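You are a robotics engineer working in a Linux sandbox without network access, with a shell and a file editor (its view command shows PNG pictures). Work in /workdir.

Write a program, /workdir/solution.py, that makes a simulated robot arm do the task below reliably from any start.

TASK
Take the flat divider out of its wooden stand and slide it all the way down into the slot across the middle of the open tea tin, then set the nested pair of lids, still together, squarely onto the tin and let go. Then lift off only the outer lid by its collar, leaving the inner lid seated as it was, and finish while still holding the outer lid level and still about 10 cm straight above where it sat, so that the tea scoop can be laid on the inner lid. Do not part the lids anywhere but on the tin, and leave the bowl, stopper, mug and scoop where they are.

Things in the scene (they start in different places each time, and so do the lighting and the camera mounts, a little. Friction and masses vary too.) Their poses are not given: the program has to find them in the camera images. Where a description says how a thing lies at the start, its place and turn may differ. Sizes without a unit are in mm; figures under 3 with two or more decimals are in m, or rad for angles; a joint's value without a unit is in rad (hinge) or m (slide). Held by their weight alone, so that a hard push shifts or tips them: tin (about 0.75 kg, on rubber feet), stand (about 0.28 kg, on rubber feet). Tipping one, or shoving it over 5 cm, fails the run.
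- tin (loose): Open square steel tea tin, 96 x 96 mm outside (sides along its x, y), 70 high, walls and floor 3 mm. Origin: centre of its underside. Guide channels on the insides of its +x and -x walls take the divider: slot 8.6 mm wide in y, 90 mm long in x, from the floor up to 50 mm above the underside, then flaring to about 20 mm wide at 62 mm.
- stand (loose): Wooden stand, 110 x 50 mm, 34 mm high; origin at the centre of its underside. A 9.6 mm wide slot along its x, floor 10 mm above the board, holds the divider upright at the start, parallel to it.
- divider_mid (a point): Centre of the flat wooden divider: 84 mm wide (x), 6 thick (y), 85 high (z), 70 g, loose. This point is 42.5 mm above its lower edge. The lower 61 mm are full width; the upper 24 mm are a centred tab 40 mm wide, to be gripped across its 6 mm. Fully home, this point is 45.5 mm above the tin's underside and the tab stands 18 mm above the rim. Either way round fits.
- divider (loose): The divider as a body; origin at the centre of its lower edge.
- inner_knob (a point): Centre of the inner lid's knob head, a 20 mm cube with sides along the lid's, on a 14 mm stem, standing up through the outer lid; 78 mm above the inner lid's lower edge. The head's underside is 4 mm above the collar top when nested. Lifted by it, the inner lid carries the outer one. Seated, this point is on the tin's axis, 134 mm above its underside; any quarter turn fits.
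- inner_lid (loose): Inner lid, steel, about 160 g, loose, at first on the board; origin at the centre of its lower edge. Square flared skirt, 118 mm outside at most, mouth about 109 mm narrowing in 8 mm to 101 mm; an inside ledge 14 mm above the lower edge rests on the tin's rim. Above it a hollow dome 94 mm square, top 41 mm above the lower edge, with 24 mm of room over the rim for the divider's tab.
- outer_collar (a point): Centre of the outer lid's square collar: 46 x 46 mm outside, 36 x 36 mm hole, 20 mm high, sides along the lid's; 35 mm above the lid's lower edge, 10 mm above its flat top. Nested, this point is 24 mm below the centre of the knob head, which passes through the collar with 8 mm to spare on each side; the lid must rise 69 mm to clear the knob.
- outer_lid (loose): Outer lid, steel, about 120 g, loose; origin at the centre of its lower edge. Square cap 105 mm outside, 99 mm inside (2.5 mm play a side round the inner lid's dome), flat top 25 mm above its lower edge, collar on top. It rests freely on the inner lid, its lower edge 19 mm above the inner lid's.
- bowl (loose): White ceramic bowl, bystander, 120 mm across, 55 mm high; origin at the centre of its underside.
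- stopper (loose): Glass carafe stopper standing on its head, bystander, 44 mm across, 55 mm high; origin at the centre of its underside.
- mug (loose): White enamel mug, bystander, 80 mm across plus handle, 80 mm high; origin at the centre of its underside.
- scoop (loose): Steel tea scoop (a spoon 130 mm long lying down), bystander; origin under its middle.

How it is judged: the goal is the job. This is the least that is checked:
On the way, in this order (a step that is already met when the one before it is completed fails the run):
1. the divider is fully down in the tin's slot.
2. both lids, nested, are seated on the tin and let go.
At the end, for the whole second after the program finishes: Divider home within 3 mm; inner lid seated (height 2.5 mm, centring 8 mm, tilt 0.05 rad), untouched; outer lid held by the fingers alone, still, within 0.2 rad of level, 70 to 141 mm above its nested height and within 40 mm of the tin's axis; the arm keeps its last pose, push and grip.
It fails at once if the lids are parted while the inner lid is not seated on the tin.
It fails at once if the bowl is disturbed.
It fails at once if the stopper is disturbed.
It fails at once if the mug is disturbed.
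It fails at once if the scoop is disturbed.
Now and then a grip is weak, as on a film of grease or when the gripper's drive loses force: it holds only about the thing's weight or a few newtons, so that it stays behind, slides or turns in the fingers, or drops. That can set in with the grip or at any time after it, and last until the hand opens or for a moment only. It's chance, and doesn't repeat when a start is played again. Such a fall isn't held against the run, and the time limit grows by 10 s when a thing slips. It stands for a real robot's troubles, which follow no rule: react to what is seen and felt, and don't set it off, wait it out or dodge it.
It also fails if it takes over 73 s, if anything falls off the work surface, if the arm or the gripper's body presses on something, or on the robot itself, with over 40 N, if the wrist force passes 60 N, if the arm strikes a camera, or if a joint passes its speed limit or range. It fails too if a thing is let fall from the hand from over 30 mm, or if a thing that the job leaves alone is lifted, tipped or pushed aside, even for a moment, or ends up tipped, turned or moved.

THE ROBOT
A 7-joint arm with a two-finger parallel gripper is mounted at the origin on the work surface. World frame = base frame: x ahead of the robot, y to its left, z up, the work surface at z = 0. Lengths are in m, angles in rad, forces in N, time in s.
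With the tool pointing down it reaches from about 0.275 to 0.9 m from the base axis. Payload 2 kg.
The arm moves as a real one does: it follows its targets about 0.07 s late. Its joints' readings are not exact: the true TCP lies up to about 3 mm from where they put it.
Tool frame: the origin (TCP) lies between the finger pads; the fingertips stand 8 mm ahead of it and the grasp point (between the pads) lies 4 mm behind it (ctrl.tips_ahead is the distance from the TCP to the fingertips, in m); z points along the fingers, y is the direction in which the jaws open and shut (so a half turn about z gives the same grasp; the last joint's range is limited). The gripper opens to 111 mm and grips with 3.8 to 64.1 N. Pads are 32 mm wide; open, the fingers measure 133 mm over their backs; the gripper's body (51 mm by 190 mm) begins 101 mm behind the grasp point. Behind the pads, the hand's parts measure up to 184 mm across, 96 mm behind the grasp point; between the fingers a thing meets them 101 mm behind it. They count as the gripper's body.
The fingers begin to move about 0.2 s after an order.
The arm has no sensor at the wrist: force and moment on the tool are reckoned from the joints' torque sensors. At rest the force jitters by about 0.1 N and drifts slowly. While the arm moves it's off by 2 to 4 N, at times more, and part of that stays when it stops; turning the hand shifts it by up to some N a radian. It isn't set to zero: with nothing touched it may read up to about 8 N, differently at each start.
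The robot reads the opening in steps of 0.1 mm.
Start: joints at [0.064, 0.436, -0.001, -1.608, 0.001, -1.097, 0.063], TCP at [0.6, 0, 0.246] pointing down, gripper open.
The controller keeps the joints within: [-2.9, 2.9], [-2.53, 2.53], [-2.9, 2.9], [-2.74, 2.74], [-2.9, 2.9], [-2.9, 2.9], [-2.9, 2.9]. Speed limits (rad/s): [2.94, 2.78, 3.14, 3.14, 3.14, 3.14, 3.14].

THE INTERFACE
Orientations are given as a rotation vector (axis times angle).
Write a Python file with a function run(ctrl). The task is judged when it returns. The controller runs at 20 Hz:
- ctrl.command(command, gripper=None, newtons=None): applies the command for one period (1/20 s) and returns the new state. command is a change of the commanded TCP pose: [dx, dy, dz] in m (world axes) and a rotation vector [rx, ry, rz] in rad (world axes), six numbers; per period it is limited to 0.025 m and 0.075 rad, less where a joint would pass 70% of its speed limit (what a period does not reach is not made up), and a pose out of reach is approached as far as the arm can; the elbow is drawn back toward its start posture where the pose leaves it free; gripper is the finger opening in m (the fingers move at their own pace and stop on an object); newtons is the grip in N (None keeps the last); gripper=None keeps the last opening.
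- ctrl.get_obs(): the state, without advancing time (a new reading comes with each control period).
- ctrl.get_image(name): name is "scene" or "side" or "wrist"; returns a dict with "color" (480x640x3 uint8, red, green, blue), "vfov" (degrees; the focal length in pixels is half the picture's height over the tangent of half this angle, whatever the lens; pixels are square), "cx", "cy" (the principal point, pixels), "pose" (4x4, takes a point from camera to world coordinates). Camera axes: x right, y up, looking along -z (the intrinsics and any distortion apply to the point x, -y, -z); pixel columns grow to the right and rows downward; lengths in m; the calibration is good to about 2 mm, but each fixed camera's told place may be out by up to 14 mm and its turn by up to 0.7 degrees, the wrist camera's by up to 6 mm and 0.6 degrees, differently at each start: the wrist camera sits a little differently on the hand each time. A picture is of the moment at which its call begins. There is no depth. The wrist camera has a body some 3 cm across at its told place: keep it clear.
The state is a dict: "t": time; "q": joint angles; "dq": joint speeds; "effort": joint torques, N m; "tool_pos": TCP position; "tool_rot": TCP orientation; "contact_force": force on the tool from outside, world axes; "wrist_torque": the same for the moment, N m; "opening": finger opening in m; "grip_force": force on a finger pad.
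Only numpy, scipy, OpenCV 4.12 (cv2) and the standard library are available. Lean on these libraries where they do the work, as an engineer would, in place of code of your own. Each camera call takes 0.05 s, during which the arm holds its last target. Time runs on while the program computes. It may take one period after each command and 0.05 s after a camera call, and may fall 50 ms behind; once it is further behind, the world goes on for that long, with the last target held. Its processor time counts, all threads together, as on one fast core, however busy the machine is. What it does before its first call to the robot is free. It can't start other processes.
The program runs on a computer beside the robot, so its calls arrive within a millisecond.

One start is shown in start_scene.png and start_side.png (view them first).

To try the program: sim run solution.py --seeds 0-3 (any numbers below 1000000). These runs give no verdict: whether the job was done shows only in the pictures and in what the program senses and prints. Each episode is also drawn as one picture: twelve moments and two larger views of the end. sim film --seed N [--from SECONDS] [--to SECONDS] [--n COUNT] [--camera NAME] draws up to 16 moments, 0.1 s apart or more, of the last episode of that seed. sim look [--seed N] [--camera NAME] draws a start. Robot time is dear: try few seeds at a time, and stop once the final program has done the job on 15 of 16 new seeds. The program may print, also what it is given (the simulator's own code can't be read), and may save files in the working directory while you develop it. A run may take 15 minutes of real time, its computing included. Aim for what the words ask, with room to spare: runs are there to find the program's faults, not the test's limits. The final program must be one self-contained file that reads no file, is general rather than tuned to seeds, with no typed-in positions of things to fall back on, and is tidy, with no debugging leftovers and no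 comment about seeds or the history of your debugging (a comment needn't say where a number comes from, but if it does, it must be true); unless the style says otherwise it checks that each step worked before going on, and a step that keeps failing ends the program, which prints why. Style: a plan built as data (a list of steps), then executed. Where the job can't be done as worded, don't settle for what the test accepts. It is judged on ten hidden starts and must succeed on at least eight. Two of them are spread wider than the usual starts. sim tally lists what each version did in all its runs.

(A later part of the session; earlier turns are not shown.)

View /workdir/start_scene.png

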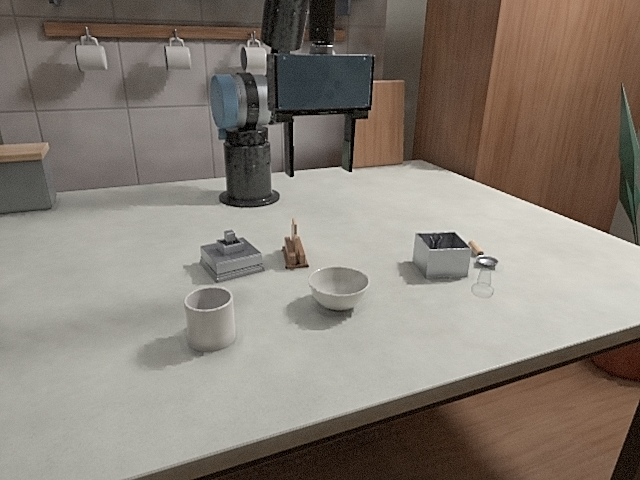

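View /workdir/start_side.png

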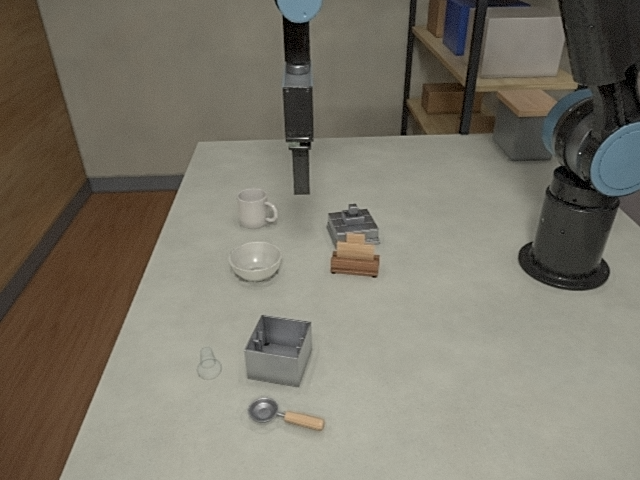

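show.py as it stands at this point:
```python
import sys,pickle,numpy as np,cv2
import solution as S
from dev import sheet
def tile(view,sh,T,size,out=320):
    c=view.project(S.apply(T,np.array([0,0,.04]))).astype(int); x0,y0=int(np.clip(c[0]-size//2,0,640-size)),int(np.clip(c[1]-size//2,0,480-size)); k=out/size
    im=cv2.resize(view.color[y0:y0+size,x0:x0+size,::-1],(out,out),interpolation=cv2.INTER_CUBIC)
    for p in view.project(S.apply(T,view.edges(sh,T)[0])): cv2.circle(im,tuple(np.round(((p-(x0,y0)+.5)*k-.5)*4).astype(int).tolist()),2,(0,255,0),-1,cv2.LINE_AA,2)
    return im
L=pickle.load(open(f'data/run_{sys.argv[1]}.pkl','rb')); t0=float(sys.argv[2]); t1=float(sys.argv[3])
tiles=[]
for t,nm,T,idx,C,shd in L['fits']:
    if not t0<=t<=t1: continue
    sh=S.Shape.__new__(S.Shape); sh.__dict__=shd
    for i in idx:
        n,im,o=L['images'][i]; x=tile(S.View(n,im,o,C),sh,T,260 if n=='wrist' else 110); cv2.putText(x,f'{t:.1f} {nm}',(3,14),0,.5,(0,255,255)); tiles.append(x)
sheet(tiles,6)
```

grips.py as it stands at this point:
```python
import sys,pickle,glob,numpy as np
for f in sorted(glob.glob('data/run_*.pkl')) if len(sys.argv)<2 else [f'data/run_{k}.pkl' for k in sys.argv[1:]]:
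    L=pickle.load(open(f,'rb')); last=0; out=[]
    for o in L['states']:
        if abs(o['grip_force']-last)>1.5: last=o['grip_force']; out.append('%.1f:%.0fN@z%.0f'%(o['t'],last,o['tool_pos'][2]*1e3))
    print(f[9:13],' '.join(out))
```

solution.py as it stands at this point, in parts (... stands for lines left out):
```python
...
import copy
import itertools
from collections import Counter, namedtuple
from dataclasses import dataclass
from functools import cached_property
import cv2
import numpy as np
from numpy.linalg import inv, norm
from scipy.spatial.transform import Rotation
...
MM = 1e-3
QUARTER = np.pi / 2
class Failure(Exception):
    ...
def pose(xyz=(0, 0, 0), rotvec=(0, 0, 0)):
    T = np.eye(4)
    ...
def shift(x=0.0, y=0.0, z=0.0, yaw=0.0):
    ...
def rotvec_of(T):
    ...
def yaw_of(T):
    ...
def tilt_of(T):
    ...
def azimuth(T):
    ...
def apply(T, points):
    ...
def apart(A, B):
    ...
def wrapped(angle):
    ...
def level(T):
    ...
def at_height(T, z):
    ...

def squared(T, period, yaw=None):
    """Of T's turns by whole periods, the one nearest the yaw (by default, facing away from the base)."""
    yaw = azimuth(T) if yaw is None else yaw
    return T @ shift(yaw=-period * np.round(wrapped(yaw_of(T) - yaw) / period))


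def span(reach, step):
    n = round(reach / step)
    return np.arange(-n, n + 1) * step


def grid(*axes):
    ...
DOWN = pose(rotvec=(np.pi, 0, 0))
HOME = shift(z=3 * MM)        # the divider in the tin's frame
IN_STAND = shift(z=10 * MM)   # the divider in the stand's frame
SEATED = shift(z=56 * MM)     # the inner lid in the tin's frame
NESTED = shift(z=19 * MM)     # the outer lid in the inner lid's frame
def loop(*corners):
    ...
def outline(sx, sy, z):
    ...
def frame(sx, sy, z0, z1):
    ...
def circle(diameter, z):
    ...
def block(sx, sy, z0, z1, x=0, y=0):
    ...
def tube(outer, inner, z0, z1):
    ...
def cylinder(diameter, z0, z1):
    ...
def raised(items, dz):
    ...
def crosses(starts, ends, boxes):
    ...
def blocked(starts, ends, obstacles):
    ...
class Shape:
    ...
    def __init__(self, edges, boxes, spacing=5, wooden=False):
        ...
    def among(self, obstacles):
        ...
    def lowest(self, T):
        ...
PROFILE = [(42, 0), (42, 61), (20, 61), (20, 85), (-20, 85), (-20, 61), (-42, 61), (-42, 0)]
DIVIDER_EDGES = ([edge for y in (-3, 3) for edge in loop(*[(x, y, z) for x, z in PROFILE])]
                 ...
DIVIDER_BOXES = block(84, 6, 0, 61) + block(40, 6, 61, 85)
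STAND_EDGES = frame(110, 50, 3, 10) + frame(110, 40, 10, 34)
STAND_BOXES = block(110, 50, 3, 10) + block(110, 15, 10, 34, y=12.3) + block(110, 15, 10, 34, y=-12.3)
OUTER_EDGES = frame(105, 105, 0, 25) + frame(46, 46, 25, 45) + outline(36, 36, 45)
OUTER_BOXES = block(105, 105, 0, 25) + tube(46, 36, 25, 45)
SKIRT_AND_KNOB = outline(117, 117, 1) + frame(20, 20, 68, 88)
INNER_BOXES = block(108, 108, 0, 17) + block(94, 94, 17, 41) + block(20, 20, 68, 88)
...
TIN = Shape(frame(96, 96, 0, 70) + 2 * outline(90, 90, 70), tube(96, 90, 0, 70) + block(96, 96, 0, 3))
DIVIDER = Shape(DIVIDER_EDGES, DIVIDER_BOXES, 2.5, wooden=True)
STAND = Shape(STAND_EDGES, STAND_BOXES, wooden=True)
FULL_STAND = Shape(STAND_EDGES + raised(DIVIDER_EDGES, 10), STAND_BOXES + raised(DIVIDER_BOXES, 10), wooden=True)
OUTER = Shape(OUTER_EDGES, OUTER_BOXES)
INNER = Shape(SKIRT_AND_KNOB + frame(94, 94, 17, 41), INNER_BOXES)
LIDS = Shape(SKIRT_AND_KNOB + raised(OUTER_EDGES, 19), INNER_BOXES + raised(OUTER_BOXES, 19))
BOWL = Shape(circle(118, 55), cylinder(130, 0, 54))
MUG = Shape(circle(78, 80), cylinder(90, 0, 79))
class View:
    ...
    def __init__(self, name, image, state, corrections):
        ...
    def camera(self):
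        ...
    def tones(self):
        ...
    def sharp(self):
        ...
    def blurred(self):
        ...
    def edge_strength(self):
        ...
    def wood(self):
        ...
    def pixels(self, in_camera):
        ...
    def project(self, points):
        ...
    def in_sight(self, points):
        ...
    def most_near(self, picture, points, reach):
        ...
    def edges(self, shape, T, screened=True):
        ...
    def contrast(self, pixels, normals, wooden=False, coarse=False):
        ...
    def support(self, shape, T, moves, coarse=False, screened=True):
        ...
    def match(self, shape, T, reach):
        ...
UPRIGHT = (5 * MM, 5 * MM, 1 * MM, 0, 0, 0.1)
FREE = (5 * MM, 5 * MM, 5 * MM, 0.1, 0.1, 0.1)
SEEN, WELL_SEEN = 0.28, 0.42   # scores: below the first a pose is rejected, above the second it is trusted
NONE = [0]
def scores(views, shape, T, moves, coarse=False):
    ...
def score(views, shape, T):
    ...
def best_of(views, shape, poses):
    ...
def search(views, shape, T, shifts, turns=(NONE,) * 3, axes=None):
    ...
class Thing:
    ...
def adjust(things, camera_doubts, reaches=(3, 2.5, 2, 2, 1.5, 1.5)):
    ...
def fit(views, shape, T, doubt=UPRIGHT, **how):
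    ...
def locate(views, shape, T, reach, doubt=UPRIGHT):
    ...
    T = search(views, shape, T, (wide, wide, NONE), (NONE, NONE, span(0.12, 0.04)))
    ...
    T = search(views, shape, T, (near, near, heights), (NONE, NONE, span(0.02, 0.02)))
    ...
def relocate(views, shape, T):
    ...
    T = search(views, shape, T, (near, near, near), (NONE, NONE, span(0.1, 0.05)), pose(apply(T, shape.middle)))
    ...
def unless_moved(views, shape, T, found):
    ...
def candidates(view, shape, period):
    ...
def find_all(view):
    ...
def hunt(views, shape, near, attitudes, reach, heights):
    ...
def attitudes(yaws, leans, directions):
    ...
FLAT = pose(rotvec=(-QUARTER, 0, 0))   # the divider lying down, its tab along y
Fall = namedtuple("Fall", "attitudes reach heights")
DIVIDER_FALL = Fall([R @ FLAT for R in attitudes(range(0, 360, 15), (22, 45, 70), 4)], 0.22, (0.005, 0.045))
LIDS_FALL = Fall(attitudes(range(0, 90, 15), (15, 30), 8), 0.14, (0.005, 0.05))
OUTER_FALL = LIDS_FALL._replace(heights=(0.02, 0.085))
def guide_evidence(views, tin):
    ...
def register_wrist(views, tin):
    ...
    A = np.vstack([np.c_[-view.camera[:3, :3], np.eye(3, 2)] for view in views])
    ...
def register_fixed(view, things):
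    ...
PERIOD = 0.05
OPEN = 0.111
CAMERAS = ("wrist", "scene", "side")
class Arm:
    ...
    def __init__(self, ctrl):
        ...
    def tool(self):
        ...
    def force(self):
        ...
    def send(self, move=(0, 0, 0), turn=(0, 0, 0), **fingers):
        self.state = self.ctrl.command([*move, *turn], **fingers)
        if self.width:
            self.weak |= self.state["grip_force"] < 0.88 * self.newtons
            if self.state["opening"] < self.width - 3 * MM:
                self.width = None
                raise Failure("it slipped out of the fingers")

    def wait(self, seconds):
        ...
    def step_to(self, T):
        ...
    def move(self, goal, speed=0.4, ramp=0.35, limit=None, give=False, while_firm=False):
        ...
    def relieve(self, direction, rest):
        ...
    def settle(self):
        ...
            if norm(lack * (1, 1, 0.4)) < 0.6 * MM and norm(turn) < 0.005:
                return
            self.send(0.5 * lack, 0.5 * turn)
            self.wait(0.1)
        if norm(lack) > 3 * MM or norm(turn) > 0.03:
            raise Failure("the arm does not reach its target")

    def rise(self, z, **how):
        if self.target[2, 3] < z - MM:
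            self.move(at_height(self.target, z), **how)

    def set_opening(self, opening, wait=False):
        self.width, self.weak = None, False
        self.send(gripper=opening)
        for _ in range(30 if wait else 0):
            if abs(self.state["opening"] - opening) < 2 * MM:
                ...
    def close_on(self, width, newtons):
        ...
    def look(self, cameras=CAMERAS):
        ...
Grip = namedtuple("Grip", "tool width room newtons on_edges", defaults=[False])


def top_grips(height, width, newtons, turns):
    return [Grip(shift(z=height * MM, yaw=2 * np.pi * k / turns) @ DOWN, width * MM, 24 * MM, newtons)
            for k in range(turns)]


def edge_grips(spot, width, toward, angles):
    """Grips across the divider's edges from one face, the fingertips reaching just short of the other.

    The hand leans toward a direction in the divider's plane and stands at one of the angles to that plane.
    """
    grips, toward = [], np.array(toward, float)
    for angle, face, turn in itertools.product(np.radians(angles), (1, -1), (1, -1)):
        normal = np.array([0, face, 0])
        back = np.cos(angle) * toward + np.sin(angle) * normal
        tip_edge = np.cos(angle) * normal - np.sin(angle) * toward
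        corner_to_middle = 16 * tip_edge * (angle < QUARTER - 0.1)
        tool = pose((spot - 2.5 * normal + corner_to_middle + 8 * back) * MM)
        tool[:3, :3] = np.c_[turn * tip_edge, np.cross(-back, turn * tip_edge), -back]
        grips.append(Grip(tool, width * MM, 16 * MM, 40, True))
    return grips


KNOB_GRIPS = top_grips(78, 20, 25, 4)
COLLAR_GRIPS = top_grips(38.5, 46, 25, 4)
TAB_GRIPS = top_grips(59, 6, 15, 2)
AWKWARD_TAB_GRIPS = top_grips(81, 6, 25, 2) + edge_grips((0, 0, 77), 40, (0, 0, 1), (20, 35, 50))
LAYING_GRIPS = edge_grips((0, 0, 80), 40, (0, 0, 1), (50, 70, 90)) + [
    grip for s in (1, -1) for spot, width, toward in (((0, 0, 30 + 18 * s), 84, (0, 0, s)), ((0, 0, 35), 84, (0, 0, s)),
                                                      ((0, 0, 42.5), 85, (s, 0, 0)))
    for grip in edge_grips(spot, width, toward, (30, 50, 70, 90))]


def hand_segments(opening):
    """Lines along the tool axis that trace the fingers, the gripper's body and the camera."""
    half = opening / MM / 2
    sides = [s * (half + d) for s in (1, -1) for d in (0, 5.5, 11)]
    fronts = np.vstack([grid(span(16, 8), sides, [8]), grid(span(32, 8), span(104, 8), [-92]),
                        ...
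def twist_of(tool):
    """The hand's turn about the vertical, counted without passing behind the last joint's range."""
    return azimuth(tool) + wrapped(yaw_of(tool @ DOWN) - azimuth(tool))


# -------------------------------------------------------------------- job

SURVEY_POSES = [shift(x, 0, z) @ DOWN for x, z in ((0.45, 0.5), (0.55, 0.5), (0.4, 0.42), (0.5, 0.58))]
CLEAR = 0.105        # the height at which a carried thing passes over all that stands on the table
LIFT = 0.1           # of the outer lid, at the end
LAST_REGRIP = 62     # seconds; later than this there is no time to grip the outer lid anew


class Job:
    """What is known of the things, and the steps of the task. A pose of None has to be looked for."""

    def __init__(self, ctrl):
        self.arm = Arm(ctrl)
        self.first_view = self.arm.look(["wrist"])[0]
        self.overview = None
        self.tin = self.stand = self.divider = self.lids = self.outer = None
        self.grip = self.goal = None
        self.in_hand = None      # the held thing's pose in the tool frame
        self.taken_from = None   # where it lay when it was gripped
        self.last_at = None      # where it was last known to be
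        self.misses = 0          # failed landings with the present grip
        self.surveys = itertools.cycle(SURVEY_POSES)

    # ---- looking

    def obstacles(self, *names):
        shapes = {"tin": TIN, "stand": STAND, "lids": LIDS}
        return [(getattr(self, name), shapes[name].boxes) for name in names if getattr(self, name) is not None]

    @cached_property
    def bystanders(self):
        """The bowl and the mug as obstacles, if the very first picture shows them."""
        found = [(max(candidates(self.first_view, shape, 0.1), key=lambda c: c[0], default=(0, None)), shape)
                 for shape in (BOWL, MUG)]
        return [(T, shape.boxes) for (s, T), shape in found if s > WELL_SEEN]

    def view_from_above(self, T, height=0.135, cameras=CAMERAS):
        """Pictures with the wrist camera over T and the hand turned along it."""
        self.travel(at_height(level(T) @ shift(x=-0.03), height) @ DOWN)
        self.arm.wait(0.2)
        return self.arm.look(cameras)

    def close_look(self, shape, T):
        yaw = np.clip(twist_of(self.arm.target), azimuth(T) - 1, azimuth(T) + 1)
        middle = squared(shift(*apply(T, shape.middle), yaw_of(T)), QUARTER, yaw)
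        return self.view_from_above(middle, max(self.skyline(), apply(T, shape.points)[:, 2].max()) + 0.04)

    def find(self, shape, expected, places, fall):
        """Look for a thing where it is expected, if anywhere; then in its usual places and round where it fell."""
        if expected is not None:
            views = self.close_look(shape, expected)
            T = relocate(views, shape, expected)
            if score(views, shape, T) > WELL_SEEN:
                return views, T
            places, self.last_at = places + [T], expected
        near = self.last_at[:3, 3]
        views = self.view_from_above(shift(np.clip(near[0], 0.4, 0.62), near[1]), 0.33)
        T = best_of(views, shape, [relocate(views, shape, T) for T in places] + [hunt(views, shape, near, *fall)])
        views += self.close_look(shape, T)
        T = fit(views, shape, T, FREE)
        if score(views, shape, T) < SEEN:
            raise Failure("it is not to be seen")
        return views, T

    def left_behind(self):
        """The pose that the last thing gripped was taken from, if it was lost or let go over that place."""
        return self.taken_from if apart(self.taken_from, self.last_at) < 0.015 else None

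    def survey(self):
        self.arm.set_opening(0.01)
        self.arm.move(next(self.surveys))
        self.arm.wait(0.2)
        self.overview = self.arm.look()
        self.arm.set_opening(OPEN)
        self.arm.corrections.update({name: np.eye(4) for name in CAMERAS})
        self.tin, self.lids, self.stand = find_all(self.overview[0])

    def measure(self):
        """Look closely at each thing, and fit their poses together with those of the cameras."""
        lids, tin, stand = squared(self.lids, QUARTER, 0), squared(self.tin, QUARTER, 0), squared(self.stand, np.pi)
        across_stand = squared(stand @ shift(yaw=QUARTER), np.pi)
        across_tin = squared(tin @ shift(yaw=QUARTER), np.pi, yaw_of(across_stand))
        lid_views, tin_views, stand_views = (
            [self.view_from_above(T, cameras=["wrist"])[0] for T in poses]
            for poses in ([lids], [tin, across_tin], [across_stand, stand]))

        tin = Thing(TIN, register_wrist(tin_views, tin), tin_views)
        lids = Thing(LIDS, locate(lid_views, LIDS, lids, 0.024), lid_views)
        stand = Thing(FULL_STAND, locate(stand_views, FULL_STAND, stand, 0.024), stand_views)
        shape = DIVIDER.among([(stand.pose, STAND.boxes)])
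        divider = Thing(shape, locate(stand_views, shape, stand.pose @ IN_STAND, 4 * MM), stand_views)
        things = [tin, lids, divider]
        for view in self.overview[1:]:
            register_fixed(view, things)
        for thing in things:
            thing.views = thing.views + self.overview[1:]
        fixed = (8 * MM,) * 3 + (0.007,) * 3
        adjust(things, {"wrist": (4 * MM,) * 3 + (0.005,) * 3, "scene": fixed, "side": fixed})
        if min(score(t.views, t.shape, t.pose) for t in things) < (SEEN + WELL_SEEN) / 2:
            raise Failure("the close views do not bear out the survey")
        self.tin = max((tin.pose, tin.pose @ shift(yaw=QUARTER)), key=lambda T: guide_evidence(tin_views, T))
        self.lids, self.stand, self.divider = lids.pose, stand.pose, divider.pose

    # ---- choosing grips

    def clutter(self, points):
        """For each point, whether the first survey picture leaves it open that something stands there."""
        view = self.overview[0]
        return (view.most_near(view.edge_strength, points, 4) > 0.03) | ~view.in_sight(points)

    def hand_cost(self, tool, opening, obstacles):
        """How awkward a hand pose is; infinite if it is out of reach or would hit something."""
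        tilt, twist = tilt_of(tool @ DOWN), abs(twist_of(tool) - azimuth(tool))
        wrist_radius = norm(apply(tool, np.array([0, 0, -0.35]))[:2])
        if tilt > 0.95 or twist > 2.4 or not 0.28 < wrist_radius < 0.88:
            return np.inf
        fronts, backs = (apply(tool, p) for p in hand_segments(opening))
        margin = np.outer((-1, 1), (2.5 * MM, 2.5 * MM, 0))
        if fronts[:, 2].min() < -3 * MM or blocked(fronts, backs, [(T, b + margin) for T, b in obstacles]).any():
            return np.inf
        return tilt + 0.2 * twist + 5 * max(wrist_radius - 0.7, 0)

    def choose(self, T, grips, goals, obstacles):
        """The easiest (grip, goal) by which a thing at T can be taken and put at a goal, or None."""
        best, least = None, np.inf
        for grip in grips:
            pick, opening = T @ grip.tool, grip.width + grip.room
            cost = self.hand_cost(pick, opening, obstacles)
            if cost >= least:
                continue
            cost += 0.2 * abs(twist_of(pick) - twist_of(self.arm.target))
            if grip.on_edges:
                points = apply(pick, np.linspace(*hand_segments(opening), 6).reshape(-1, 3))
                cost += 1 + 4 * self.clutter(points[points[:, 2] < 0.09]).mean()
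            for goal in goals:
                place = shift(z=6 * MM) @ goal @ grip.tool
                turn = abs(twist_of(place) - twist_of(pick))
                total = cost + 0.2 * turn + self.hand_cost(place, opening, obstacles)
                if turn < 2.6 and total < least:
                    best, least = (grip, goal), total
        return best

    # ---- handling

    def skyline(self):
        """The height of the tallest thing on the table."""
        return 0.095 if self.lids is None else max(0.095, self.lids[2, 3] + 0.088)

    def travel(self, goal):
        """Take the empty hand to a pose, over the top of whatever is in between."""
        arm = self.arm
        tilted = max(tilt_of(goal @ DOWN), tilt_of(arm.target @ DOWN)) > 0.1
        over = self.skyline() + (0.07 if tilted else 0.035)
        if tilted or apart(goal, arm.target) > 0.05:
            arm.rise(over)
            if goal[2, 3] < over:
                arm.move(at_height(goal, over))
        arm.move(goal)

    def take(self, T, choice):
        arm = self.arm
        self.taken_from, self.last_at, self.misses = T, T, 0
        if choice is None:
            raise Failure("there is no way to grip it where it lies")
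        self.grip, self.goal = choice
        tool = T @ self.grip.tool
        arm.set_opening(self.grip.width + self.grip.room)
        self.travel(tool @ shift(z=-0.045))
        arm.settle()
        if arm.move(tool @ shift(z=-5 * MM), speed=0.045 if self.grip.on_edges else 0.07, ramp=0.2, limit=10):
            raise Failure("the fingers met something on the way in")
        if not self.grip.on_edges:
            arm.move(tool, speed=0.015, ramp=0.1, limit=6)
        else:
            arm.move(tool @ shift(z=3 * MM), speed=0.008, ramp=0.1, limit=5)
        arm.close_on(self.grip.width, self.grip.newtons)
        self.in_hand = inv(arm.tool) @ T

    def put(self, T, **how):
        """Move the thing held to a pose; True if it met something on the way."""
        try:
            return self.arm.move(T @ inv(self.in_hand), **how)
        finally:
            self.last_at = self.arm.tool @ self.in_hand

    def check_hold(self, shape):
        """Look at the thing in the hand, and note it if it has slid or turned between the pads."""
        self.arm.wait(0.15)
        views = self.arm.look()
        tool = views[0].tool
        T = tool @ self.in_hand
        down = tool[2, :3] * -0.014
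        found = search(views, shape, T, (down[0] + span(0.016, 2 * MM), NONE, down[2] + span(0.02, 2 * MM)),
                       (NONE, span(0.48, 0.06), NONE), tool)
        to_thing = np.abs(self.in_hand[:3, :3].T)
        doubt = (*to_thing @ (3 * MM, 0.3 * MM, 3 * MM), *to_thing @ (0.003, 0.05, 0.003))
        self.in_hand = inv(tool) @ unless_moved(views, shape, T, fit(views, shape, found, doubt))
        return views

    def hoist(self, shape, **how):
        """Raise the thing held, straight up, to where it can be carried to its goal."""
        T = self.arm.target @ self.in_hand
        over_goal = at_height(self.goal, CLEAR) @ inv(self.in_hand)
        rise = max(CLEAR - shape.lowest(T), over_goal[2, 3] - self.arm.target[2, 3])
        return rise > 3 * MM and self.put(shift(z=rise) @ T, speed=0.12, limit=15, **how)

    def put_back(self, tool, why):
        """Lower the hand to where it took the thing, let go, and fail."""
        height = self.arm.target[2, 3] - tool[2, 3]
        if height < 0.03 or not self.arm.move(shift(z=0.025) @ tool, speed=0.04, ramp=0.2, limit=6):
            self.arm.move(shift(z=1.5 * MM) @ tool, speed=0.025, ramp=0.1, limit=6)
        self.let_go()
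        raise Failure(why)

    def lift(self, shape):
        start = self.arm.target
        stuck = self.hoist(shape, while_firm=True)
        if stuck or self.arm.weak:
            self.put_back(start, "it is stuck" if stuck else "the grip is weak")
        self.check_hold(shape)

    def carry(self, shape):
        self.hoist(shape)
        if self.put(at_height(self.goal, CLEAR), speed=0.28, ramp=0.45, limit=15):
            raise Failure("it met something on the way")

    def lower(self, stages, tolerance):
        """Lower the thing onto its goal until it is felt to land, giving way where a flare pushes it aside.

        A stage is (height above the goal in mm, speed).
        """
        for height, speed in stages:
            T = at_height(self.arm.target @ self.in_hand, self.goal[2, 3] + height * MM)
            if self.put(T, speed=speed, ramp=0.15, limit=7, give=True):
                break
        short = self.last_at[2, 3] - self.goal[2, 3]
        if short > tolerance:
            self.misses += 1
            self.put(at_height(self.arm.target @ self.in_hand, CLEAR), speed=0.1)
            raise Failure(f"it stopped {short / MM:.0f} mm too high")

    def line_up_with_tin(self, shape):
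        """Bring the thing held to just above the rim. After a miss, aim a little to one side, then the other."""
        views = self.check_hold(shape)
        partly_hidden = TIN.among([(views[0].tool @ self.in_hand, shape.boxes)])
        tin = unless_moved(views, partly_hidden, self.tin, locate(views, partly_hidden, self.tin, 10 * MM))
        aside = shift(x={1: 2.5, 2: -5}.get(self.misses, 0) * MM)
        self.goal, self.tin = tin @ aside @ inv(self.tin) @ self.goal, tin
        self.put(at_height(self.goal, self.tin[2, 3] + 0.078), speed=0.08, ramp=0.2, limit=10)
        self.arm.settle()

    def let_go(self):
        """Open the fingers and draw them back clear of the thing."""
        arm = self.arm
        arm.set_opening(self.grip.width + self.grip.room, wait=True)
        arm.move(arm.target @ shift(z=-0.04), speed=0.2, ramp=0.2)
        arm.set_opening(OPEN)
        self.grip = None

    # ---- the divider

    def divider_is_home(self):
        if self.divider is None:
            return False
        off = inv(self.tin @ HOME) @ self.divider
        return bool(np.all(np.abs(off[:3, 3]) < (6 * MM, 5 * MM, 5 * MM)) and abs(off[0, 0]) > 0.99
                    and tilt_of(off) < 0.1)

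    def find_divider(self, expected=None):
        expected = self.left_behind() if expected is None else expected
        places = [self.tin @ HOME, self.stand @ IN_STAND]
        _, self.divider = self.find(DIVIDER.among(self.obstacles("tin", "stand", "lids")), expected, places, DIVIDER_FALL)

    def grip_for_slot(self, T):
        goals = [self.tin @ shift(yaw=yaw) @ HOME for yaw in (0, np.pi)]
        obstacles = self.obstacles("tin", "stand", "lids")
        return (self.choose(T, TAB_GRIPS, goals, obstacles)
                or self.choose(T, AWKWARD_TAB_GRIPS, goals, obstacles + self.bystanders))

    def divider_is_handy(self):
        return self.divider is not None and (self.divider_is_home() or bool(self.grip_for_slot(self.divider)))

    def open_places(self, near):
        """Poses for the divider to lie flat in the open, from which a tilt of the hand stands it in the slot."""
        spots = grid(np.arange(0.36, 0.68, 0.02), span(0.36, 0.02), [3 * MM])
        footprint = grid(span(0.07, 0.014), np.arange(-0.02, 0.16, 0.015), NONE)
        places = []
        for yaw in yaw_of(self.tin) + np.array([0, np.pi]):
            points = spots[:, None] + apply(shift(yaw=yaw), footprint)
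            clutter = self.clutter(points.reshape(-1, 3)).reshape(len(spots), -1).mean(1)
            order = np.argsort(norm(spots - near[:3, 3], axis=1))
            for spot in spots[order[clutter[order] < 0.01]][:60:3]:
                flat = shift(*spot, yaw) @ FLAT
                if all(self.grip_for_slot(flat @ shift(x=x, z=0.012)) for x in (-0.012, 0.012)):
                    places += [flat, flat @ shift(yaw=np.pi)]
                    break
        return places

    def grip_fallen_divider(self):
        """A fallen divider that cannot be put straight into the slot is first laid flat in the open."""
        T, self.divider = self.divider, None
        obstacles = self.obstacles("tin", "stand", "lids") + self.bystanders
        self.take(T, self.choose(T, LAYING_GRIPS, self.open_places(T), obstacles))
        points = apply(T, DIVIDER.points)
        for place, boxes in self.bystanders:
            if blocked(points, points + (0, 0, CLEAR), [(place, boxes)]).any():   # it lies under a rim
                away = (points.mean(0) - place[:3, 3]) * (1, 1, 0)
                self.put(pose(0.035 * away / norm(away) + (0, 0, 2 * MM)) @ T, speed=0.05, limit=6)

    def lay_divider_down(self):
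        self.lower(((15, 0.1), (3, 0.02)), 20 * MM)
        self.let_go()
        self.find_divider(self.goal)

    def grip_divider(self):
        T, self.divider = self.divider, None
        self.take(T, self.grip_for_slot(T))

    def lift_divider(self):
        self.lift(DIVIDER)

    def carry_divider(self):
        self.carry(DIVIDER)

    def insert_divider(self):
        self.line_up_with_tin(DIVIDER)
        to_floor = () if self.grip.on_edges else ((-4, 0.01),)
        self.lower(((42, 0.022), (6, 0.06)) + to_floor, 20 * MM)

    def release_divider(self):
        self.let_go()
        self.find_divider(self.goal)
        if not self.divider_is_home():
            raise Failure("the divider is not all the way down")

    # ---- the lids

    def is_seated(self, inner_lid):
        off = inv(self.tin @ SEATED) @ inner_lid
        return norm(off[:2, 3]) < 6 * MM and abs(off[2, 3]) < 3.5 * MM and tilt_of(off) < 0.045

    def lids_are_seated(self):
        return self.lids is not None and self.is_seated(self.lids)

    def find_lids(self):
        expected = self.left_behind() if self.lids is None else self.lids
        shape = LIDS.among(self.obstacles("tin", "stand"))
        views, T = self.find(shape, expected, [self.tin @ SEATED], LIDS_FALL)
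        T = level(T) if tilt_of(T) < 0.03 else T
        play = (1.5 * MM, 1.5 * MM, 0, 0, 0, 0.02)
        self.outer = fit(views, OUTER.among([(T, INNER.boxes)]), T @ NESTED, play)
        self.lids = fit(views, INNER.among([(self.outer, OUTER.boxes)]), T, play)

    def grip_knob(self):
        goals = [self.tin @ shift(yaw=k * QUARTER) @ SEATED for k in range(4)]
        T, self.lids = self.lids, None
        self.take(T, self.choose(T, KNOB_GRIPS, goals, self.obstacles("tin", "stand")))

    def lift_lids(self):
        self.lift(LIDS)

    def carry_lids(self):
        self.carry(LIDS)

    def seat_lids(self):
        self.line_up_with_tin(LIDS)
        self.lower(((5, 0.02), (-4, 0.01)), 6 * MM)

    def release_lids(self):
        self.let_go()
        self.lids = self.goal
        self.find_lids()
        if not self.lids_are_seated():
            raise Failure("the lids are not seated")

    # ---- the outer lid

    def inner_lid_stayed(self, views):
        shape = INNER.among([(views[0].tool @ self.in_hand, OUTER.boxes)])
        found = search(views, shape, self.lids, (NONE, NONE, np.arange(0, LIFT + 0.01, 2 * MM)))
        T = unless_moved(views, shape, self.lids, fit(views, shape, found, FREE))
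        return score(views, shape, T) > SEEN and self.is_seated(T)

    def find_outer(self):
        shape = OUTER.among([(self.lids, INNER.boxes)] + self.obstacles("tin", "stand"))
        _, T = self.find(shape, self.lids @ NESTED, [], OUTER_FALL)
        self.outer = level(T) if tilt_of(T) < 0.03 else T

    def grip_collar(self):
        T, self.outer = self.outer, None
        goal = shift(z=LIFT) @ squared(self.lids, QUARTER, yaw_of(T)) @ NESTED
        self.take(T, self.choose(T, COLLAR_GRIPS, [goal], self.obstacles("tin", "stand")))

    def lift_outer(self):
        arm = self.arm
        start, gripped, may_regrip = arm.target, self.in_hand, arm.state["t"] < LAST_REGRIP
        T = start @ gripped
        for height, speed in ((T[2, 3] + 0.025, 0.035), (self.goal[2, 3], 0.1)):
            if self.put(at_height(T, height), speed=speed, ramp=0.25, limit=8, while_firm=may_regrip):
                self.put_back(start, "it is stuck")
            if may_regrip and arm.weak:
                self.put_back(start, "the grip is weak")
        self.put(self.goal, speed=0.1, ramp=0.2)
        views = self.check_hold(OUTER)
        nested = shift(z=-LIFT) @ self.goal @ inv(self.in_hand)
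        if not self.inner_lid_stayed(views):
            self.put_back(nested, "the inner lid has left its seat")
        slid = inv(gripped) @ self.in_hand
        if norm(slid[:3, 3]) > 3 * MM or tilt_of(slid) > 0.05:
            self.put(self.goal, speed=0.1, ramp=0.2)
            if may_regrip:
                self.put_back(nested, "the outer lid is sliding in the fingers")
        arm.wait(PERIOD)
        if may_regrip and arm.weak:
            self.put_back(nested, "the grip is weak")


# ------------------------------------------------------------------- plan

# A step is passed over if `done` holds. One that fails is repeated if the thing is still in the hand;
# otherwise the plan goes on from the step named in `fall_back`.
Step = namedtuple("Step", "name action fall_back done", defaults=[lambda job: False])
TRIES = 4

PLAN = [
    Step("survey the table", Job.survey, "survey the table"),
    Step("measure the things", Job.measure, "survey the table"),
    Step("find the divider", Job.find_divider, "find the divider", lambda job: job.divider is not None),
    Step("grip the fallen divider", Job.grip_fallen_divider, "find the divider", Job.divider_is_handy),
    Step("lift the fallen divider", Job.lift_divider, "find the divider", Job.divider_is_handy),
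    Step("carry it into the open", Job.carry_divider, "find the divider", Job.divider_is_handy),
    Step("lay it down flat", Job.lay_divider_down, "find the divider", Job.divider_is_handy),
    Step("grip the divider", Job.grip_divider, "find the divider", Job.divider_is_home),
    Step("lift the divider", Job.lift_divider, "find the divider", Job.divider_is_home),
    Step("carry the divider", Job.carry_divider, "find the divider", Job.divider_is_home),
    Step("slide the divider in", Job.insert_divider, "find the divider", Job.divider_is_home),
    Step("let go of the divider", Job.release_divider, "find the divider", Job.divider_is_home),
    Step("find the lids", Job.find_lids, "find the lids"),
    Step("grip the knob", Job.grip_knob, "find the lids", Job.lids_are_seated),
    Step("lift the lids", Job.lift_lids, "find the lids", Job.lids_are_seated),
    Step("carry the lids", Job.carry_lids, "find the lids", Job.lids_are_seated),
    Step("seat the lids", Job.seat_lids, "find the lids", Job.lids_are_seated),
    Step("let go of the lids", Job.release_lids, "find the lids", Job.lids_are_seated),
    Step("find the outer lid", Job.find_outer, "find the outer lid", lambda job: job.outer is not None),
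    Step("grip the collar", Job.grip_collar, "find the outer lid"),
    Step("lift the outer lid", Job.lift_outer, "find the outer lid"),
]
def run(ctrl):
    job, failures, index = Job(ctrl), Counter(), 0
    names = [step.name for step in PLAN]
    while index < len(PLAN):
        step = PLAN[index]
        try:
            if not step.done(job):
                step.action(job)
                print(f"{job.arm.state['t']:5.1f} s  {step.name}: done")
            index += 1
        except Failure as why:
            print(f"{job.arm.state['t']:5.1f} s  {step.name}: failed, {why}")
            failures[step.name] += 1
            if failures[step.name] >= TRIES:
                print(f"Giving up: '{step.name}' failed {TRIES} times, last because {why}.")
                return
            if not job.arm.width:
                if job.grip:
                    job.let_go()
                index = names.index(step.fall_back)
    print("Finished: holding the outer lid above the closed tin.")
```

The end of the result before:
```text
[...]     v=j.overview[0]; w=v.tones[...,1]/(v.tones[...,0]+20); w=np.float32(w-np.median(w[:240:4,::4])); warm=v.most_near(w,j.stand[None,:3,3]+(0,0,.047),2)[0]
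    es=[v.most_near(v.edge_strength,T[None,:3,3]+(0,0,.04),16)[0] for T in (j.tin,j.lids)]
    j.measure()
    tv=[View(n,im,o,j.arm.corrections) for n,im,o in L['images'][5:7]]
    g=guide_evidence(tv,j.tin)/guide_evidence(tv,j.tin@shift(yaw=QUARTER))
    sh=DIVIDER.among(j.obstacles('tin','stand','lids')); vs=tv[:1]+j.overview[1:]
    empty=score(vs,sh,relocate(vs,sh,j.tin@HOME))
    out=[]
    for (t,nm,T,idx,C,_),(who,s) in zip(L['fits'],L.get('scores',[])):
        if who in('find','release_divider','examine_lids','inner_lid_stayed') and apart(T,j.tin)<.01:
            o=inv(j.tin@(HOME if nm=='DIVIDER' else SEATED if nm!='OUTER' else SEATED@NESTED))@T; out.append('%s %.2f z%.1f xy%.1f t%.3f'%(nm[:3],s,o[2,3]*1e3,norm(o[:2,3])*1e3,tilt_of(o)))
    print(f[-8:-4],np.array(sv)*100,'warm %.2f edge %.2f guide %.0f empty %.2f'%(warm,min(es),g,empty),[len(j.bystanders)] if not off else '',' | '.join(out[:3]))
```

```bash
cd /workdir && cp solution.py data/solution_before_tidy.py && cat > edit.py <<'EOF'
s=open('solution.py').read()
def rep(a,b):
    global s
    assert s.count(a)==1,(s.count(a),a)
    s=s.replace(a,b)
rep('< 0.88 * self.newtons','< 0.95 * self.newtons')
rep('''    def rise(self, z, **how):
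        if self.target[2, 3] < z - MM:
            self.move(at_height(self.target, z), **how)
''','''    def rise(self, z):
        if self.target[2, 3] < z - MM:
            self.move(at_height(self.target, z))
''')
rep('''LAYING_GRIPS = edge_grips((0, 0, 80), 40, (0, 0, 1), (50, 70, 90)) + [
    grip for s in (1, -1) for spot, width, toward in (((0, 0, 30 + 18 * s), 84, (0, 0, s)), ((0, 0, 35), 84, (0, 0, s)),
                                                      ((0, 0, 42.5), 85, (s, 0, 0)))
    for grip in edge_grips(spot, width, toward, (30, 50, 70, 90))]
''','''LAYING_GRIPS = (edge_grips(80, 40, (0, 0, 1), (50, 70, 90))
                + edge_grips(48, 84, (0, 0, 1)) + edge_grips(35, 84, (0, 0, 1))
                + edge_grips(12, 84, (0, 0, -1)) + edge_grips(35, 84, (0, 0, -1))
                + edge_grips(42.5, 85, (1, 0, 0)) + edge_grips(42.5, 85, (-1, 0, 0)))
''')
rep('edge_grips((0, 0, 77), 40,','edge_grips(77, 40,')
rep('def edge_grips(spot, width, toward, angles):','def edge_grips(height, width, toward, angles=(30, 50, 70, 90)):')
rep('''    grips, toward = [], np.array(toward, float)
''','''    grips, spot, toward = [], np.array([0, 0, height]), np.array(toward, float)
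''')
rep('LAST_REGRIP = 62 ','LAST_REGRIP = 60 ')
rep('''    def find(self, shape, expected, places, fall):''','''    def find(self, shape, expected, places, fall, enough=WELL_SEEN):''')
rep('''            if score(views, shape, T) > WELL_SEEN:
                return views, T''','''            if score(views, shape, T) > enough:
                return views, T''')
rep('''        across_tin = squared(tin @ shift(yaw=QUARTER), np.pi, yaw_of(across_stand))
''','''        across_tin = squared(tin @ shift(yaw=QUARTER), np.pi, toward_yaw(tin, twist_of(across_stand @ DOWN), 0.7))
''')
rep('''        yaw = np.clip(twist_of(self.arm.target), azimuth(T) - 1, azimuth(T) + 1)
''','''        yaw = toward_yaw(T, twist_of(self.arm.target), 1)
''')
rep('''def span(reach, step):''','''def toward_yaw(T, yaw, most):
    """The yaw, but at most so far from facing away from the base at T."""
    return np.clip(yaw, azimuth(T) - most, azimuth(T) + most)


def span(reach, step):''')
rep('''        if tilted or apart(goal, arm.target) > 0.05:
            arm.rise(over)
            if goal[2, 3] < over:''','''        twists = twist_of(arm.target), twist_of(goal)
        if np.ptp(twists) > 2.6:   # the shorter way round may run into the last joint's stop
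            arm.rise(over)
            halfway = (goal[:3, 3] + arm.target[:3, 3]) / 2
            arm.move(shift(*halfway[:2], max(halfway[2], over), np.mean(twists)) @ DOWN)
        if tilted or apart(goal, arm.target) > 0.05:
            arm.rise(over)
            if goal[2, 3] < over:''')
rep('''    def find_divider(self, expected=None):
        expected = self.left_behind() if expected is None else expected
        places = [self.tin @ HOME, self.stand @ IN_STAND]
        _, self.divider = self.find(DIVIDER.among(self.obstacles("tin", "stand", "lids")), expected, places, DIVIDER_FALL)
''','''    def find_divider(self, expected=None, enough=WELL_SEEN):
        expected = self.left_behind() if expected is None else expected
        shape = DIVIDER.among(self.obstacles("tin", "stand", "lids"))
        places = [self.tin @ HOME, self.stand @ IN_STAND]
        _, self.divider = self.find(shape, expected, places, DIVIDER_FALL, enough)
''')
rep('''        points = apply(T, DIVIDER.points)
        for place, boxes in self.bystanders:
            if blocked(points, points + (0, 0, CLEAR), [(place, boxes)]).any():   # it lies under a rim
                away = (points.mean(0) - place[:3, 3]) * (1, 1, 0)
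                self.put(pose(0.035 * away / norm(away) + (0, 0, 2 * MM)) @ T, speed=0.05, limit=6)
''','''
    def lift_fallen_divider(self):
        """If it lies under a bystander's rim, it is drawn out first."""
        T = self.arm.target @ self.in_hand
        points = apply(T, DIVIDER.points)
        for place, boxes in self.bystanders:
            if blocked(points, points + (0, 0, CLEAR), [(place, boxes)]).any():
                away = (points.mean(0) - place[:3, 3]) * (1, 1, 0)
                self.put(pose(0.035 * away / norm(away) + (0, 0, 2 * MM)) @ T, speed=0.05, limit=6)
        self.lift(DIVIDER)
''')
rep('Step("lift the fallen divider", Job.lift_divider,','Step("lift the fallen divider", Job.lift_fallen_divider,')
rep('''        self.find_divider(self.goal)
        if not self.divider_is_home():''','''        self.find_divider(self.goal, enough=SEEN)
        if not self.divider_is_home():''')
rep('''        return score(views, shape, T) > SEEN and self.is_seated(T)
''','''        off = inv(self.lids) @ T
        return score(views, shape, T) > SEEN and norm(off[:3, 3]) < 6 * MM and tilt_of(off) < 0.07
''')
rep('''    def is_seated(self, inner_lid):
        off = inv(self.tin @ SEATED) @ inner_lid
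        return norm(off[:2, 3]) < 6 * MM and abs(off[2, 3]) < 3.5 * MM and tilt_of(off) < 0.045

    def lids_are_seated(self):
        return self.lids is not None and self.is_seated(self.lids)
''','''    def lids_are_seated(self):
        if self.lids is None:
            return False
        off = inv(self.tin @ SEATED) @ self.lids
        return norm(off[:2, 3]) < 6 * MM and abs(off[2, 3]) < 3.5 * MM and tilt_of(off) < 0.045
''')
a=s.index('    def lift_outer(self):'); b=s.index('# ------------------------------------------------------------------- plan')
s=s[:a]+'''    def may_regrip(self):
        return self.arm.state["t"] < LAST_REGRIP

    def lift_outer(self):
        """Raise the outer lid, slowly while it is round the dome. If its hold is in doubt, put it back."""
        arm = self.arm
        start, gripped = arm.target, self.in_hand
        T = start @ gripped
        for height, speed in ((T[2, 3] + 0.025, 0.035), (self.goal[2, 3], 0.1)):
            if self.put(at_height(T, height), speed=speed, ramp=0.25, limit=8, while_firm=self.may_regrip()):
                self.put_back(start, "it is stuck")
            if arm.weak and self.may_regrip():
                self.put_back(start, "the grip is weak")
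        self.put(self.goal, speed=0.1, ramp=0.2)
        views = self.check_hold(OUTER)
        nested = shift(z=-LIFT) @ self.goal @ inv(self.in_hand)
        if not self.inner_lid_stayed(views):
            self.put_back(nested, "the inner lid has left its seat")
        slid = inv(gripped) @ self.in_hand
        sliding = slid[2, 3] < -3 * MM or tilt_of(slid) > 0.05
        if sliding:
            self.put(self.goal, speed=0.1, ramp=0.2)
        arm.wait(PERIOD)
        if sliding or arm.weak:
            why = "it is sliding in the fingers" if sliding else "the grip is weak"
            if self.may_regrip():
                self.put_back(nested, why)
            print(f"There is no time left to grip the outer lid anew, although {why}.")


'''+s[b:]
rep('''        try:
            if not step.done(job):''','''        try:
            if job.grip and not job.arm.width:
                job.let_go()
            if not step.done(job):''')
rep('''                if job.grip:
                    job.let_go()
                index =''','''                index =''')
open('solution.py','w').write(s)
EOF
python3 edit.py && python3 -c "import solution" && awk 'length>120{print FILENAME": "FNR}' solution.py; python3 -m pyflakes solution.py 2>&1 | head
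cat > gf.py <<'EOF'
import pickle,glob,numpy as np
for f in sorted(glob.glob('data/run_*')):
    S=pickle.load(open(f,'rb'))['states']; g=np.array([o['grip_force'] for o in S]); t=np.array([o['t'] for o in S])
    on=g>2; out=[]
    i=0
    while i<len(g):
        if on[i]:
            j=i
            while j<len(g) and on[j]: j+=1
            if j-i>20: seg=g[i+4:j-3]; out.append('%.1f-%.1f'%(seg.min(),seg.max()))
            i=j
        else: i+=1
    print(f[-8:-4],*out)
EOF
python3 gf.py
```

```bash
cd /workdir && cat ev2.py | head -50; sim --help 2>&1 | head -30
```

```text
07f8 15.0-15.0 25.0-25.0 25.0-25.0 25.0-25.0
0b35 15.0-15.0 20.8-22.0 19.4-19.7 25.0-25.1
1e04 15.0-15.0 25.0-25.0 25.0-25.0
2287 20.0-20.0 30.0-30.0 25.0-25.0
232b 15.0-15.0 25.0-25.0 25.0-25.0
24da 15.0-15.0 25.0-25.0 23.4-23.6
25b6 15.0-15.0 40.0-40.0 25.0-25.0 25.0-25.0
2b42 15.0-15.0 3.6-5.6 40.0-40.0 40.0-40.0 25.0-25.0
4e2b 15.0-15.0 40.0-40.0 40.0-40.1 25.0-25.0 24.9-25.0
4fbf 15.0-15.0 25.0-25.0 25.0-25.0 25.0-25.0
5cab 15.0-15.0 25.0-25.0 11.9-25.0 24.9-24.9
7081 15.0-15.0 22.0-22.0 25.0-25.0
726b 15.0-15.0 25.0-25.0 25.0-25.0
909f 15.0-15.0 25.0-25.0 25.0-25.0 25.0-25.0
958c 15.0-15.0 25.0-25.2 25.0-25.0
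d7f3 15.0-15.0 24.9-25.3
ed78 15.0-15.0 25.0-25.0 25.0-25.0
f84f 15.0-15.0 25.0-25.0 25.0-25.0
fb0d 15.0-15.0 25.0-25.0 25.0-25.0
```

```text
import sys,pickle,glob,time
from solution import *
import solution as S
from dev import sheet
np.set_printoptions(precision=1,suppress=True,linewidth=190)
fmt=lambda T:'%s%s'%(T[:3,3]*1e3,np.degrees(rotvec_of(T)))
def tile(view,sh,T,size,out=480):
    c=view.project(S.apply(T,np.array([0,0,.04]))).astype(int); x0,y0=int(np.clip(c[0]-size//2,0,640-size)),int(np.clip(c[1]-size//2,0,480-size)); k=out/size
    im=cv2.resize(view.color[y0:y0+size,x0:x0+size,::-1],(out,out),interpolation=cv2.INTER_CUBIC)
    for p in view.project(S.apply(T,view.edges(sh,T)[0])): cv2.circle(im,tuple(np.round(((p-(x0,y0)+.5)*k-.5)*4).astype(int).tolist()),3,(0,255,0),-1,cv2.LINE_AA,2)
    return im
class Replay:
    def __init__(s,L): s.L=L; s.i=0
    def get_obs(s): return s.L['images'][s.i][2]
    def command(s,*a,**k): return s.get_obs()
    def get_image(s,n): s.i+=1; assert s.L['images'][s.i-1][0]==n; return s.L['images'][s.i-1][1]
def measured(f):
    L=pickle.load(open(f,'rb')); j=Job(Replay(L)); j.survey(); j.measure(); return j,L
if __name__=='__main__':
    tiles=[]
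    rw=S.register_wrist
    def spy(views,tin):
        for v in views:
            T=locate([v], TIN, tin, 0.024, (5 * MM,) * 3 + (0, 0, 0.1)); print('     view',fmt(T),'%.2f'%score([v],TIN,T)); tiles.append(tile(v,TIN,T,170))
        T=rw(views,tin); print('     reg',fmt(T),fmt(views[0].corrections['wrist'])); return T
    S.register_wrist=spy
    for f in sys.argv[1:]:
        j,L=measured(f); print(f,fmt(j.tin),fmt(j.lids),fmt(j.divider),'\n       ',*[fmt(T) for T in j.arm.corrections.values()])
    sheet(tiles[:12],4)
usage: sim [-h] {run,look,film,tally} ...

positional arguments:
  {run,look,film,tally}

options:
  -h, --help            show this help message and exit
```

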